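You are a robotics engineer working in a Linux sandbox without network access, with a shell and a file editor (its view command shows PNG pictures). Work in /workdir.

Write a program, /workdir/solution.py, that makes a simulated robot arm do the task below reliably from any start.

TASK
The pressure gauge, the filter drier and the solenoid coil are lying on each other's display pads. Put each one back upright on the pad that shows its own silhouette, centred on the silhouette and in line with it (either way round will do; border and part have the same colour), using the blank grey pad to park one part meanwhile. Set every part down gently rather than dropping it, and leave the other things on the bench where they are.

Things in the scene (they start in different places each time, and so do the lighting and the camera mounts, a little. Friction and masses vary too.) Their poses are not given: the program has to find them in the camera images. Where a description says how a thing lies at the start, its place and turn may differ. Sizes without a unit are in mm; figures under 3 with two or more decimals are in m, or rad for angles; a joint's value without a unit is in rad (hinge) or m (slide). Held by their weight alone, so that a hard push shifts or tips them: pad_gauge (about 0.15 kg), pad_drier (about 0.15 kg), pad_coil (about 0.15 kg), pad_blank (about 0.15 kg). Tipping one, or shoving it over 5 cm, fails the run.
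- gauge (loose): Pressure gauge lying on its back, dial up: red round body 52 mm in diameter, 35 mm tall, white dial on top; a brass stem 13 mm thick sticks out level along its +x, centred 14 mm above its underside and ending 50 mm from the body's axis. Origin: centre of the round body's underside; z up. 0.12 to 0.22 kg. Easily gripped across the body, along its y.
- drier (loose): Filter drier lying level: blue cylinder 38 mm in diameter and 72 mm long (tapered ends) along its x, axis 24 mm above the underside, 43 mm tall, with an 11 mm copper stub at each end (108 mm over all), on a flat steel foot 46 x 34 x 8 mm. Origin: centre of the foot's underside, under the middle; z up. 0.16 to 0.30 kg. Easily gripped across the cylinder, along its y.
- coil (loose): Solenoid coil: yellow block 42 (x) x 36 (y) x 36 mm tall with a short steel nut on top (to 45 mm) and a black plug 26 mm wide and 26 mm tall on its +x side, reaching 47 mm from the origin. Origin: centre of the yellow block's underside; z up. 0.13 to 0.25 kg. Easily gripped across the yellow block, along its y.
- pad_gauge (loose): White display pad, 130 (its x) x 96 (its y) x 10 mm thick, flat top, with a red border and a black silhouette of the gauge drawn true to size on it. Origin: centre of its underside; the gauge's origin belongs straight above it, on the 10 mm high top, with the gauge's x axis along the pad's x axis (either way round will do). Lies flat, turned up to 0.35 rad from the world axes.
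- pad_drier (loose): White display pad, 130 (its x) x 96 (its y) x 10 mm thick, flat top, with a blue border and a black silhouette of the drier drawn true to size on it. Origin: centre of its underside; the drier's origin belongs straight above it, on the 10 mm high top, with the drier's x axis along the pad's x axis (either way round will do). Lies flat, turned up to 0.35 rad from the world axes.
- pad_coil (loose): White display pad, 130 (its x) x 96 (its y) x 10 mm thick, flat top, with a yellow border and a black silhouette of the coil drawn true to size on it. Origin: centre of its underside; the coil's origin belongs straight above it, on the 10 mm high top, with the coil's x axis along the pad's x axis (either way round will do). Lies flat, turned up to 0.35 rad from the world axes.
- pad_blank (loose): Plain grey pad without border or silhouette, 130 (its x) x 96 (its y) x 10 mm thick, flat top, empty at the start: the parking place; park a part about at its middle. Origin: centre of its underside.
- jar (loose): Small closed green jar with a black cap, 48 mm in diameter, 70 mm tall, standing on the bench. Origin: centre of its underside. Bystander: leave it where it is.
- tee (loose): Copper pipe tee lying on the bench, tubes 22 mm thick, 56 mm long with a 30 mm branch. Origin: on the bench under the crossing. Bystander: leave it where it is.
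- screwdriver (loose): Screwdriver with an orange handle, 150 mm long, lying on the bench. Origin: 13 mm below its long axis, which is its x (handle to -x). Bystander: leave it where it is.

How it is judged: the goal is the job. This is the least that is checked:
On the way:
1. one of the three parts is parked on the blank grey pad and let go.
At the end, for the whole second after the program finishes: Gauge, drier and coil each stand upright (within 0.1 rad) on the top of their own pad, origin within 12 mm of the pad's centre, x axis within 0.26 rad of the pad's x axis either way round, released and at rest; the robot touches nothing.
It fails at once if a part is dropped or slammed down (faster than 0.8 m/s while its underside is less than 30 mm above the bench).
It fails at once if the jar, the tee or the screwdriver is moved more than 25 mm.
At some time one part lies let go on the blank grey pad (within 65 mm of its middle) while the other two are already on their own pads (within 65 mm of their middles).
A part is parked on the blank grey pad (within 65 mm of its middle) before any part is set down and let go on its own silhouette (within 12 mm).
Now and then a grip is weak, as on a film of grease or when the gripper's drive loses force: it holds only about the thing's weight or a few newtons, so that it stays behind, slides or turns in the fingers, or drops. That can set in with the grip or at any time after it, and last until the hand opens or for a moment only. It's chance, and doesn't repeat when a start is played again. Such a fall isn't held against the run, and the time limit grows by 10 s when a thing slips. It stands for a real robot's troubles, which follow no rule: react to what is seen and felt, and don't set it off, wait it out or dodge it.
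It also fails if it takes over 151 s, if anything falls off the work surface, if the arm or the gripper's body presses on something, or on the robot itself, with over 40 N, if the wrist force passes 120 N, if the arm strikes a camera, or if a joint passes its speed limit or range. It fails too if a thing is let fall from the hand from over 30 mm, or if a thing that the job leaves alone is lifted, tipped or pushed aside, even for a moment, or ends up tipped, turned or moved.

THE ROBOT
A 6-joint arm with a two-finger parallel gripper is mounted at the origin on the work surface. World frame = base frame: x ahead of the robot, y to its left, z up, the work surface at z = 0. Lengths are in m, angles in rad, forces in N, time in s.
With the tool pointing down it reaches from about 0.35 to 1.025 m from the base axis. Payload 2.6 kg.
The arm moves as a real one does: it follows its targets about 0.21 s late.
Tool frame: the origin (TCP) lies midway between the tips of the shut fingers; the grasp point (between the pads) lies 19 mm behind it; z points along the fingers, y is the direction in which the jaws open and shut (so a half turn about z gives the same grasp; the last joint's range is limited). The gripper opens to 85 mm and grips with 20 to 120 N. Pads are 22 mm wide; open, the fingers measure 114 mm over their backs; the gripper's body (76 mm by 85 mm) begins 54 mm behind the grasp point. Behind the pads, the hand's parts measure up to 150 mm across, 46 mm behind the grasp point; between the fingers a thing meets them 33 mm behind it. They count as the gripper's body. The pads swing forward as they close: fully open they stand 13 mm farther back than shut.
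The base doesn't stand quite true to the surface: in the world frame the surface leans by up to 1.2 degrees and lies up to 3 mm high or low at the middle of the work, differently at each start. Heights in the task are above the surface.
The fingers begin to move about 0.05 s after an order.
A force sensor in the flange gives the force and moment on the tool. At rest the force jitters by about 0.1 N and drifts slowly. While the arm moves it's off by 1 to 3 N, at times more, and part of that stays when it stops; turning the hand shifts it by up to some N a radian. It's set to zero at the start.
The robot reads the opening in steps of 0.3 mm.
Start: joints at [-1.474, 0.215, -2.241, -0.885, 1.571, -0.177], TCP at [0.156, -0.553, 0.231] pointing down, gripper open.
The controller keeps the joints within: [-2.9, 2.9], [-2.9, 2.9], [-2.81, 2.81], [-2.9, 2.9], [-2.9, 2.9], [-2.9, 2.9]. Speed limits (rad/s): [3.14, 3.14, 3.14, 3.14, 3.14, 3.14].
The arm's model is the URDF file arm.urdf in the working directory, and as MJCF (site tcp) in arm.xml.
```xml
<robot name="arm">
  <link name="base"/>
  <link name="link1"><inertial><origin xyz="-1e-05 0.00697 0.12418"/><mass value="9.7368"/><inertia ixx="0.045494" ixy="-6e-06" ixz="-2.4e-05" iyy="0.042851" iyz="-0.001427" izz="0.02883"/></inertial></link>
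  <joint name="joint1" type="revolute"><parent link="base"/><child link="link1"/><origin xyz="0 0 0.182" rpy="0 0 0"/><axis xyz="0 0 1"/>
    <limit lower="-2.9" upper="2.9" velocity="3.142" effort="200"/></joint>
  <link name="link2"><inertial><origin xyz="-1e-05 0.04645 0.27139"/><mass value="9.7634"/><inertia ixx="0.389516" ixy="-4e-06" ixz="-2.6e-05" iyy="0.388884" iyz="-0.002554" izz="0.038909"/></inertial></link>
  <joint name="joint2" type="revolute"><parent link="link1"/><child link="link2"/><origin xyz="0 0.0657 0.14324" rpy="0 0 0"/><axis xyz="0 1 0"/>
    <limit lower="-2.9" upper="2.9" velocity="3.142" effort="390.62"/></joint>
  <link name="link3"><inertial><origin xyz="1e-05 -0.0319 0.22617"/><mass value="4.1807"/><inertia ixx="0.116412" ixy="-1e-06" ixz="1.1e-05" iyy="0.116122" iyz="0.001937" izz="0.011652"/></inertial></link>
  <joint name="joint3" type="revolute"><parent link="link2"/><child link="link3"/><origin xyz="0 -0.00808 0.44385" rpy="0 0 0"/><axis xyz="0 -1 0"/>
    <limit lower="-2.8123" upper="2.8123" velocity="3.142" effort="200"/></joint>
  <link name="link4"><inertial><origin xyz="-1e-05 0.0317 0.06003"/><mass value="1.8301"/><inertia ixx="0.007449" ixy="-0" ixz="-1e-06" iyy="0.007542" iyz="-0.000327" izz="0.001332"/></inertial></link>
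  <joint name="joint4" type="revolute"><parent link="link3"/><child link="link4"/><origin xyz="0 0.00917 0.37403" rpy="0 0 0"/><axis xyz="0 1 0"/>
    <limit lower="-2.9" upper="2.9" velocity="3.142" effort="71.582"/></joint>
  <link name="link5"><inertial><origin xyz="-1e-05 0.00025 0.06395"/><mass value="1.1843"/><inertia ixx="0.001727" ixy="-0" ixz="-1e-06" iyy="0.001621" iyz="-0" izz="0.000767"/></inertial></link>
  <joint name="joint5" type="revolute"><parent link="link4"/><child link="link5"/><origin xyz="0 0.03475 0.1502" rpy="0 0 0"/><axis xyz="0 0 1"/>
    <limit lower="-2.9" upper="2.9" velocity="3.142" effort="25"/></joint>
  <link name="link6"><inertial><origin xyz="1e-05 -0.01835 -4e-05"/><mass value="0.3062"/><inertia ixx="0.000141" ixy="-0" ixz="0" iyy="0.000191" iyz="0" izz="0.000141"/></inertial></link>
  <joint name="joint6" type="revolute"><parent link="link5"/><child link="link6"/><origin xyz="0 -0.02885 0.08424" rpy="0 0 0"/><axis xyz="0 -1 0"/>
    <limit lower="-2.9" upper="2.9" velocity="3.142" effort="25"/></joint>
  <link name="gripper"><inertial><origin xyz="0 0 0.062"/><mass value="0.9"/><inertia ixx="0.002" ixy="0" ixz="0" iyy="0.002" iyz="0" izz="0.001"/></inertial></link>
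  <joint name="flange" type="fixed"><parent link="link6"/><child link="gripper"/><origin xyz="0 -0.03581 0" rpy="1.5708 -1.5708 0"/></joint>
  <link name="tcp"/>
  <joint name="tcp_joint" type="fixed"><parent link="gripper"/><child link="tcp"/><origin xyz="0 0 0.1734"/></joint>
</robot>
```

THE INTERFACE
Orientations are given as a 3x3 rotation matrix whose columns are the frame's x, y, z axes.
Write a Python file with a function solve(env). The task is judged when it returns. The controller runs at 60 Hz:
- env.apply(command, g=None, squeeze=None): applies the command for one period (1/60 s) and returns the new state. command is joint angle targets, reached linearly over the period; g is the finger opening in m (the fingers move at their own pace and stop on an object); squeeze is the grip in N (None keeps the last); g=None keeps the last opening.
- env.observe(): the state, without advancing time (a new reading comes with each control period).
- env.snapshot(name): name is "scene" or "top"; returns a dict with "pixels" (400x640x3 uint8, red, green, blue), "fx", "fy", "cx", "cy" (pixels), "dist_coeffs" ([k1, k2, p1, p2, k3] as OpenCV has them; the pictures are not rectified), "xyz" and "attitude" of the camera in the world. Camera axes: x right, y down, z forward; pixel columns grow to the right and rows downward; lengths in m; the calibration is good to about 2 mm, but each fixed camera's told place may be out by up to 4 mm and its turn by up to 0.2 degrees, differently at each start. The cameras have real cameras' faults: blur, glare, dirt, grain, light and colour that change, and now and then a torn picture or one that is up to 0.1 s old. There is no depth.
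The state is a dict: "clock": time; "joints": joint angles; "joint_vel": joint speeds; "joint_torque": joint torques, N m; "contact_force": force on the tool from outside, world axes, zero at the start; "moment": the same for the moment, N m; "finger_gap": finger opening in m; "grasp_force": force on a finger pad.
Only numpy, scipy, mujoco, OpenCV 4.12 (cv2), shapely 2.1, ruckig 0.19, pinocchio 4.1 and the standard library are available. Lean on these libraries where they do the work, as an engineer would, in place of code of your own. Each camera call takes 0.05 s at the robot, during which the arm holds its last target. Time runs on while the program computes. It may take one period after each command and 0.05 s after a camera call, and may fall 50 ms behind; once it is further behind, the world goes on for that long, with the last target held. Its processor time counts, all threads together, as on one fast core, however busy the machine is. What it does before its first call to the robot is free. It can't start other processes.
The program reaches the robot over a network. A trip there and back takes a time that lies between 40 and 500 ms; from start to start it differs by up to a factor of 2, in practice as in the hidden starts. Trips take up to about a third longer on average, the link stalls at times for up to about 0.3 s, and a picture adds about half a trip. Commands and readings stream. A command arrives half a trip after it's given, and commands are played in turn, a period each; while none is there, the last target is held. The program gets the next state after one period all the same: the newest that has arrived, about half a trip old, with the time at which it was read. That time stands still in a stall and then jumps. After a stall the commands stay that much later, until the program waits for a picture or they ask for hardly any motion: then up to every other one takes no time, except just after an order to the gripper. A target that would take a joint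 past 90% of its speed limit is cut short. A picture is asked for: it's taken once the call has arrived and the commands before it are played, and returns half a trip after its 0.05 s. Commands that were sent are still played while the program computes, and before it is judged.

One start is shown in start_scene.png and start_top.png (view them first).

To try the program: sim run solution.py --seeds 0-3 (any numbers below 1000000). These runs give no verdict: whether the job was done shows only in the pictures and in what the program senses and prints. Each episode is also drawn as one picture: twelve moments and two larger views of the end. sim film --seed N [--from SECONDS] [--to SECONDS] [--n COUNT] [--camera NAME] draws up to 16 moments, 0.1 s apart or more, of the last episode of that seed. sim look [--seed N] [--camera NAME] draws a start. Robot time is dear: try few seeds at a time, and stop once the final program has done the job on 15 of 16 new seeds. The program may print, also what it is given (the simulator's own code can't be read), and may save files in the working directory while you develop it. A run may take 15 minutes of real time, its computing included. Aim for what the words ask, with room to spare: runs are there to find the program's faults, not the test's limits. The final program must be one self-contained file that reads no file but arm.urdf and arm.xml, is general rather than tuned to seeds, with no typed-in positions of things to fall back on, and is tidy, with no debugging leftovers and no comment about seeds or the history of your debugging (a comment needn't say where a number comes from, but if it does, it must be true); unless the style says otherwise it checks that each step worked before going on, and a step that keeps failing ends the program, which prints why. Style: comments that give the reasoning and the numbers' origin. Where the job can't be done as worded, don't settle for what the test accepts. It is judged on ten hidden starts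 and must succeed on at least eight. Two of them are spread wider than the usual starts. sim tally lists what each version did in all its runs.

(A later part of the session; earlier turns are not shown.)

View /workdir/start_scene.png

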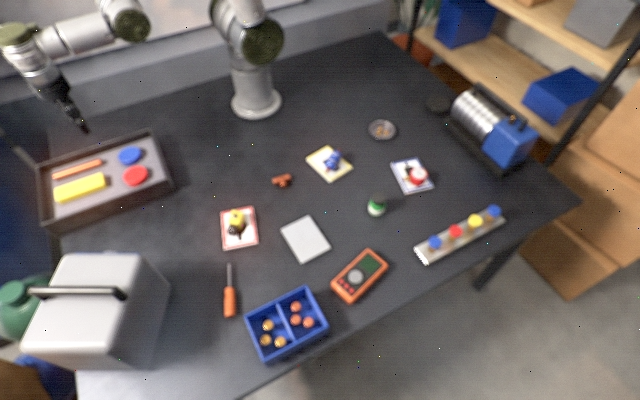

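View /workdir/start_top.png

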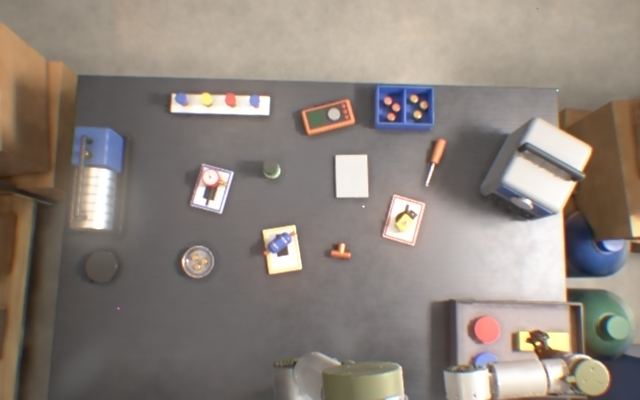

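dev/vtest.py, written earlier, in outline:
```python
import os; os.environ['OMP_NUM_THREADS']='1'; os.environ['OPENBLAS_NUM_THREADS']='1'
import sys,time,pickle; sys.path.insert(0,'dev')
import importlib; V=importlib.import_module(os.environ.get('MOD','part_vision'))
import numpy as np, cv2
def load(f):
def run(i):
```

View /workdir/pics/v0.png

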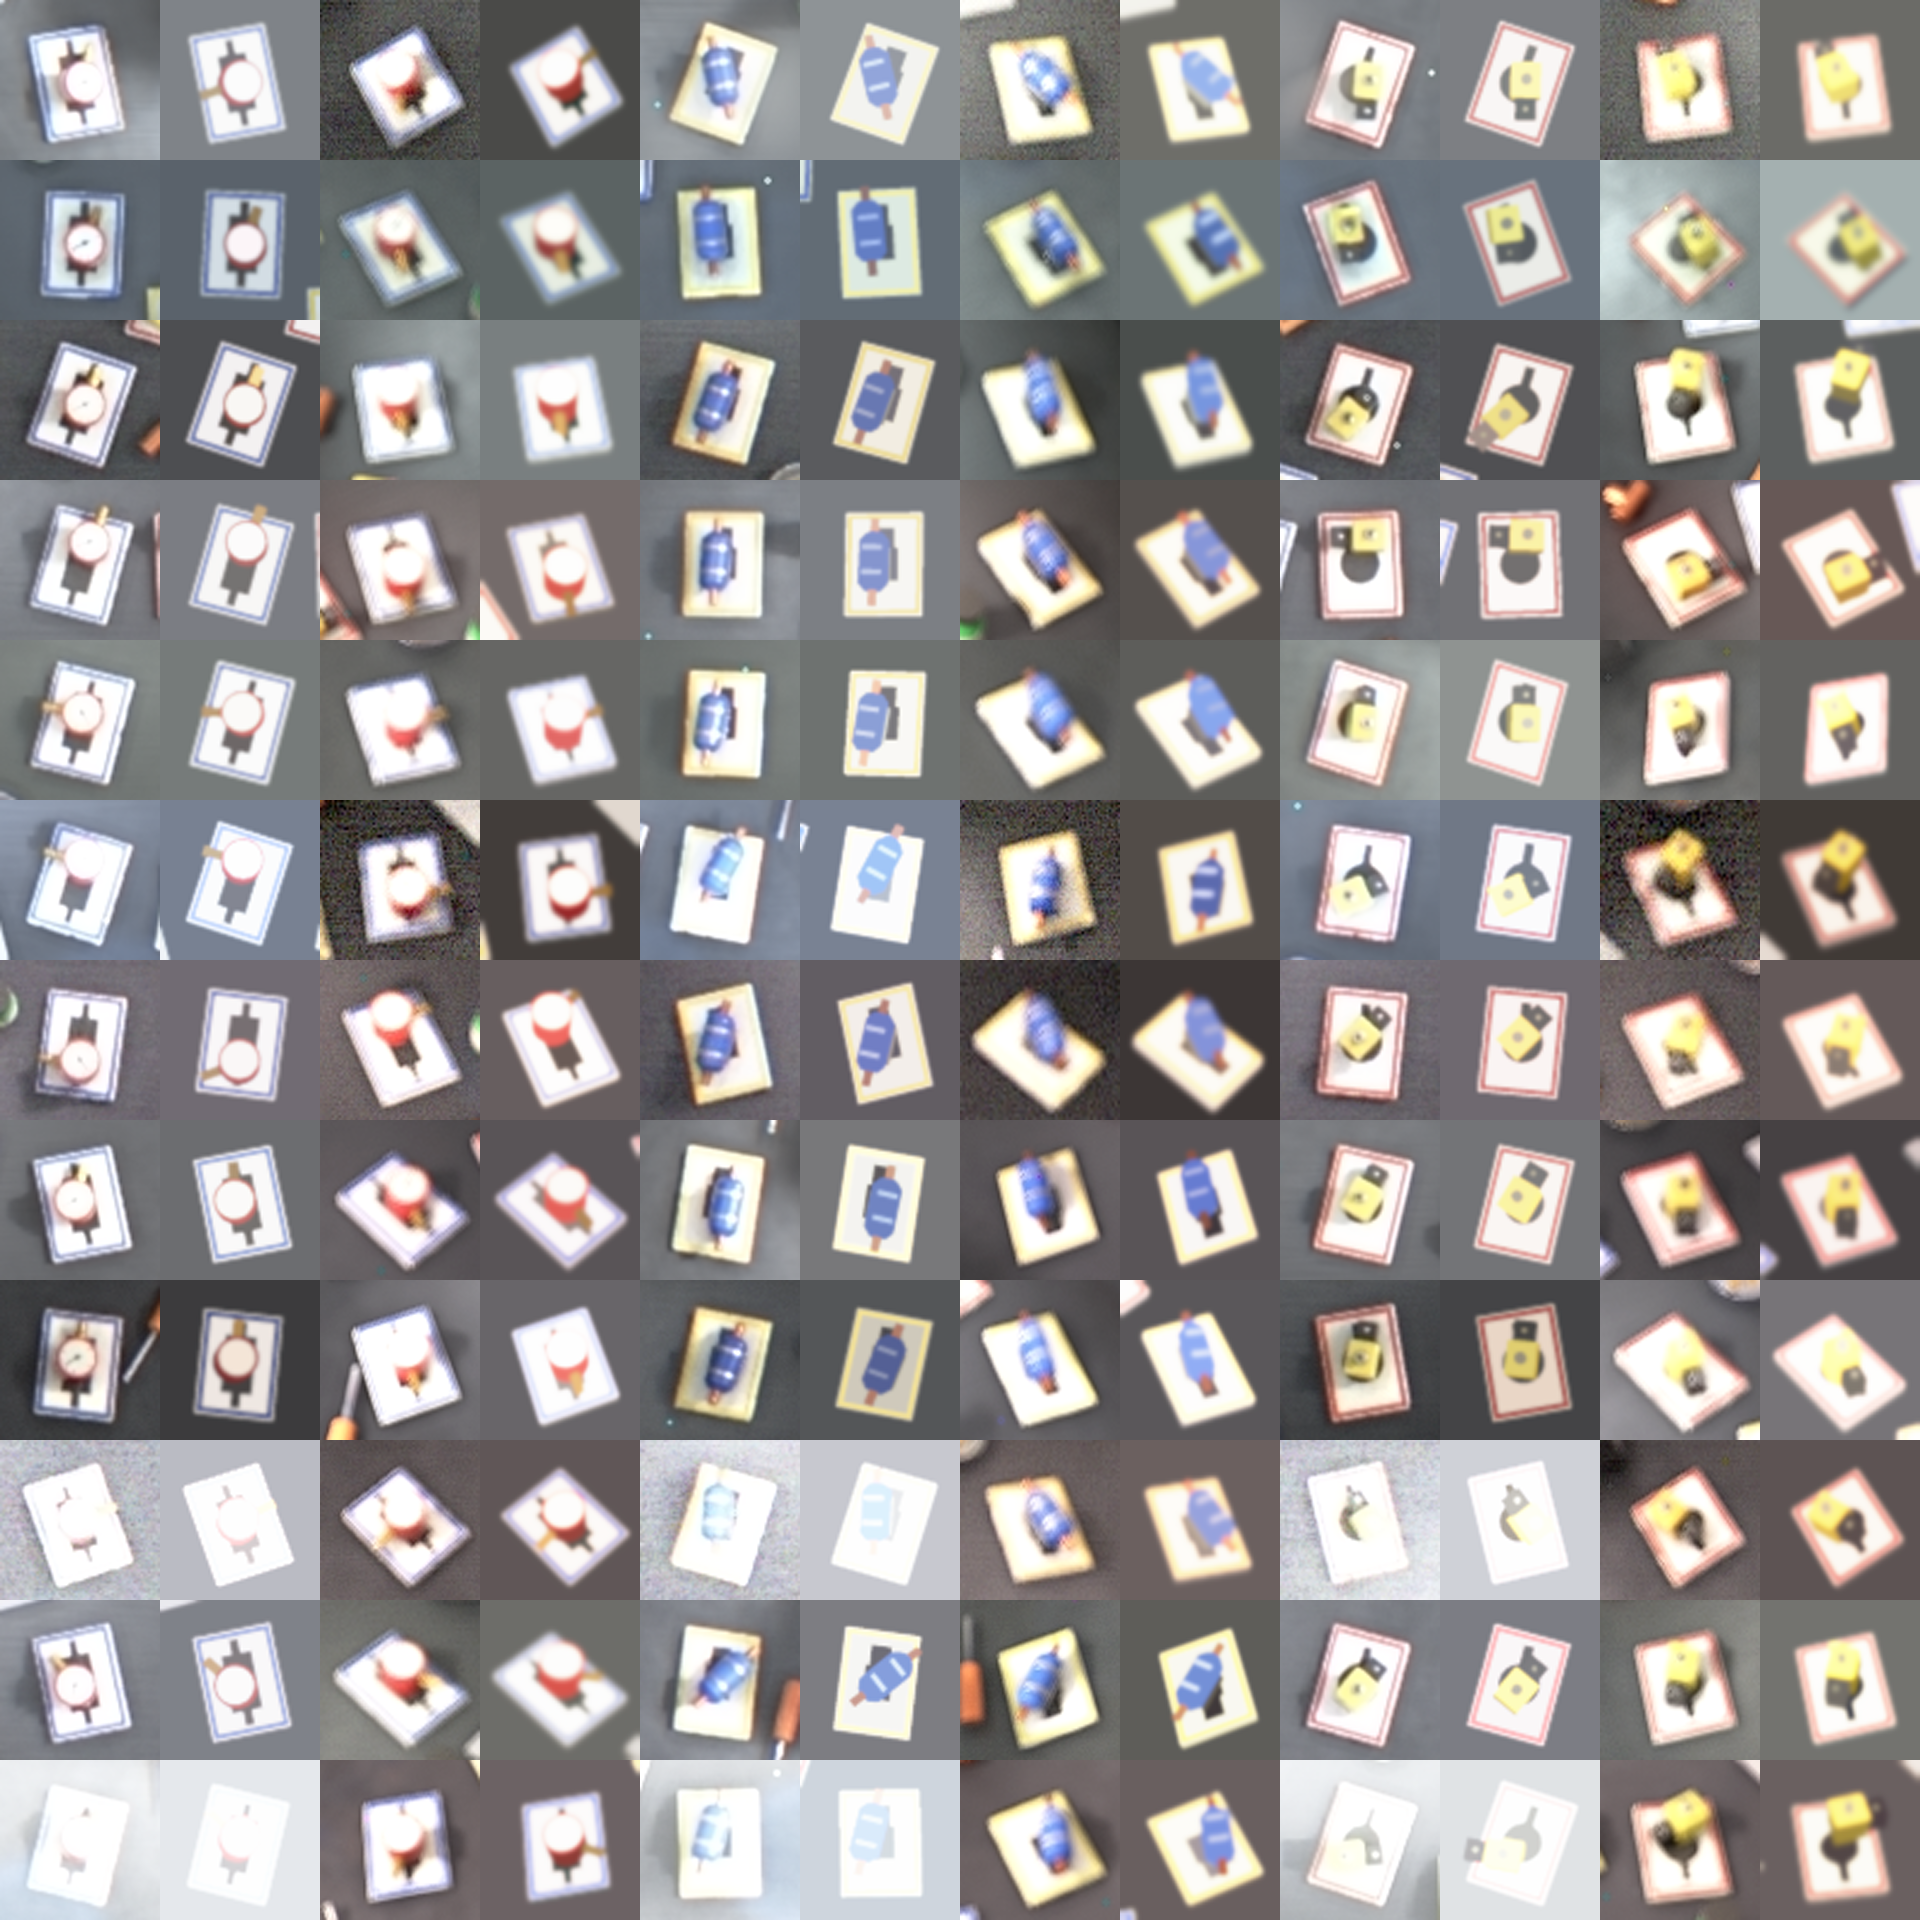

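```bash
cd /workdir; cat > dev/avg.py <<'E'
from vtest import *
bad={'gauge':[0,11,15,22,13,12,7,17],'coil':[2,11],'drier':[]} if len(sys.argv)<2 else {'gauge':[],'coil':[],'drier':[]}
def run(i):
    b=load(f'data/s{i}.pkl'); out=[]
    def hook(part,patches,scene,g,tries,cost):
        if i in bad[part] or i in (9,11,18): return
        for k,p in enumerate(patches[:1]):
            m=V.tone(p.radiance(scene(g,k))); s=1/np.percentile(p.image,97)
            for name,pose,z in ((part,g[:3],.04),('pad'+part,g[3:6],.01)):
                loc=V.grid((-.075,.075),(-.06,.06),.0004)[::-1,::-1]
                uv=(p.camera.project(V.raised(loc@V.turn(pose[2]).T+pose[:2],z))-p.corner).astype('f4')
                out.append((name,[cv2.remap(im*s,uv,None,cv2.INTER_LANCZOS4) for im in (p.image,m.astype('f4'))]))
    b.hook=hook; b.find_pads(); b.find_parts(); return out
if __name__=='__main__':
    from multiprocessing import Pool
    R=sum(Pool(4).map(run,range(24)),[]); cols=[]
    for n in ['gauge','drier','coil','padgauge','paddrier','padcoil']:
        a=np.mean([r[1] for r in R if r[0]==n],0); cols.append(np.vstack([a[0],a[1],0.5+3*(a[0]-a[1])]))
    cv2.imwrite('pics/r.png',np.clip(np.hstack(cols)*240,0,255).astype('u1')[...,::-1])
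E
python dev/avg.py; cat > dev/prof.py <<'E'
from vtest import *
import cProfile,pstats
b=load('data/s1.pkl'); cProfile.run('b.find_pads(); b.find_parts()','/tmp/p'); pstats.Stats('/tmp/p').sort_stats('tottime').print_stats(14)
E
python dev/prof.py | cut -c1-150
```

View /workdir/pics/r.png

```text
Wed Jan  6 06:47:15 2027    /tmp/p

         452619 function calls (452565 primitive calls) in 15.940 seconds

   Ordered by: internal time
   List reduced from 339 to 14 due to restriction <14>

   ncalls  tottime  percall  cumtime  percall filename:lineno(function)
      248    4.681    0.019    4.681    0.019 {method 'take' of 'numpy.ndarray' objects}
      972    3.272    0.003    3.272    0.003 /workdir/dev/part_vision.py:188(tone)
        6    2.816    0.469   11.803    1.967 /workdir/dev/part_vision.py:316(scan)
       88    1.535    0.017    1.535    0.017 {filter2D}
       25    0.647    0.026    2.469    0.099 /workdir/dev/part_vision.py:261(fit)
     1258    0.511    0.000    1.491    0.001 /workdir/dev/part_vision.py:223(cover)
     9209    0.497    0.000    0.497    0.000 {method 'reduce' of 'numpy.ufunc' objects}
     4078    0.221    0.000    0.435    0.000 /workdir/dev/part_vision.py:139(project)
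      294    0.215    0.001    0.215    0.001 /workdir/dev/part_vision.py:194(robust)
     1484    0.191    0.000    0.191    0.000 {GaussianBlur}
     7668    0.114    0.000    0.246    0.000 /workdir/dev/part_vision.py:173(placed)
     7279    0.097    0.000    0.097    0.000 {method 'astype' of 'numpy.ndarray' objects}
```

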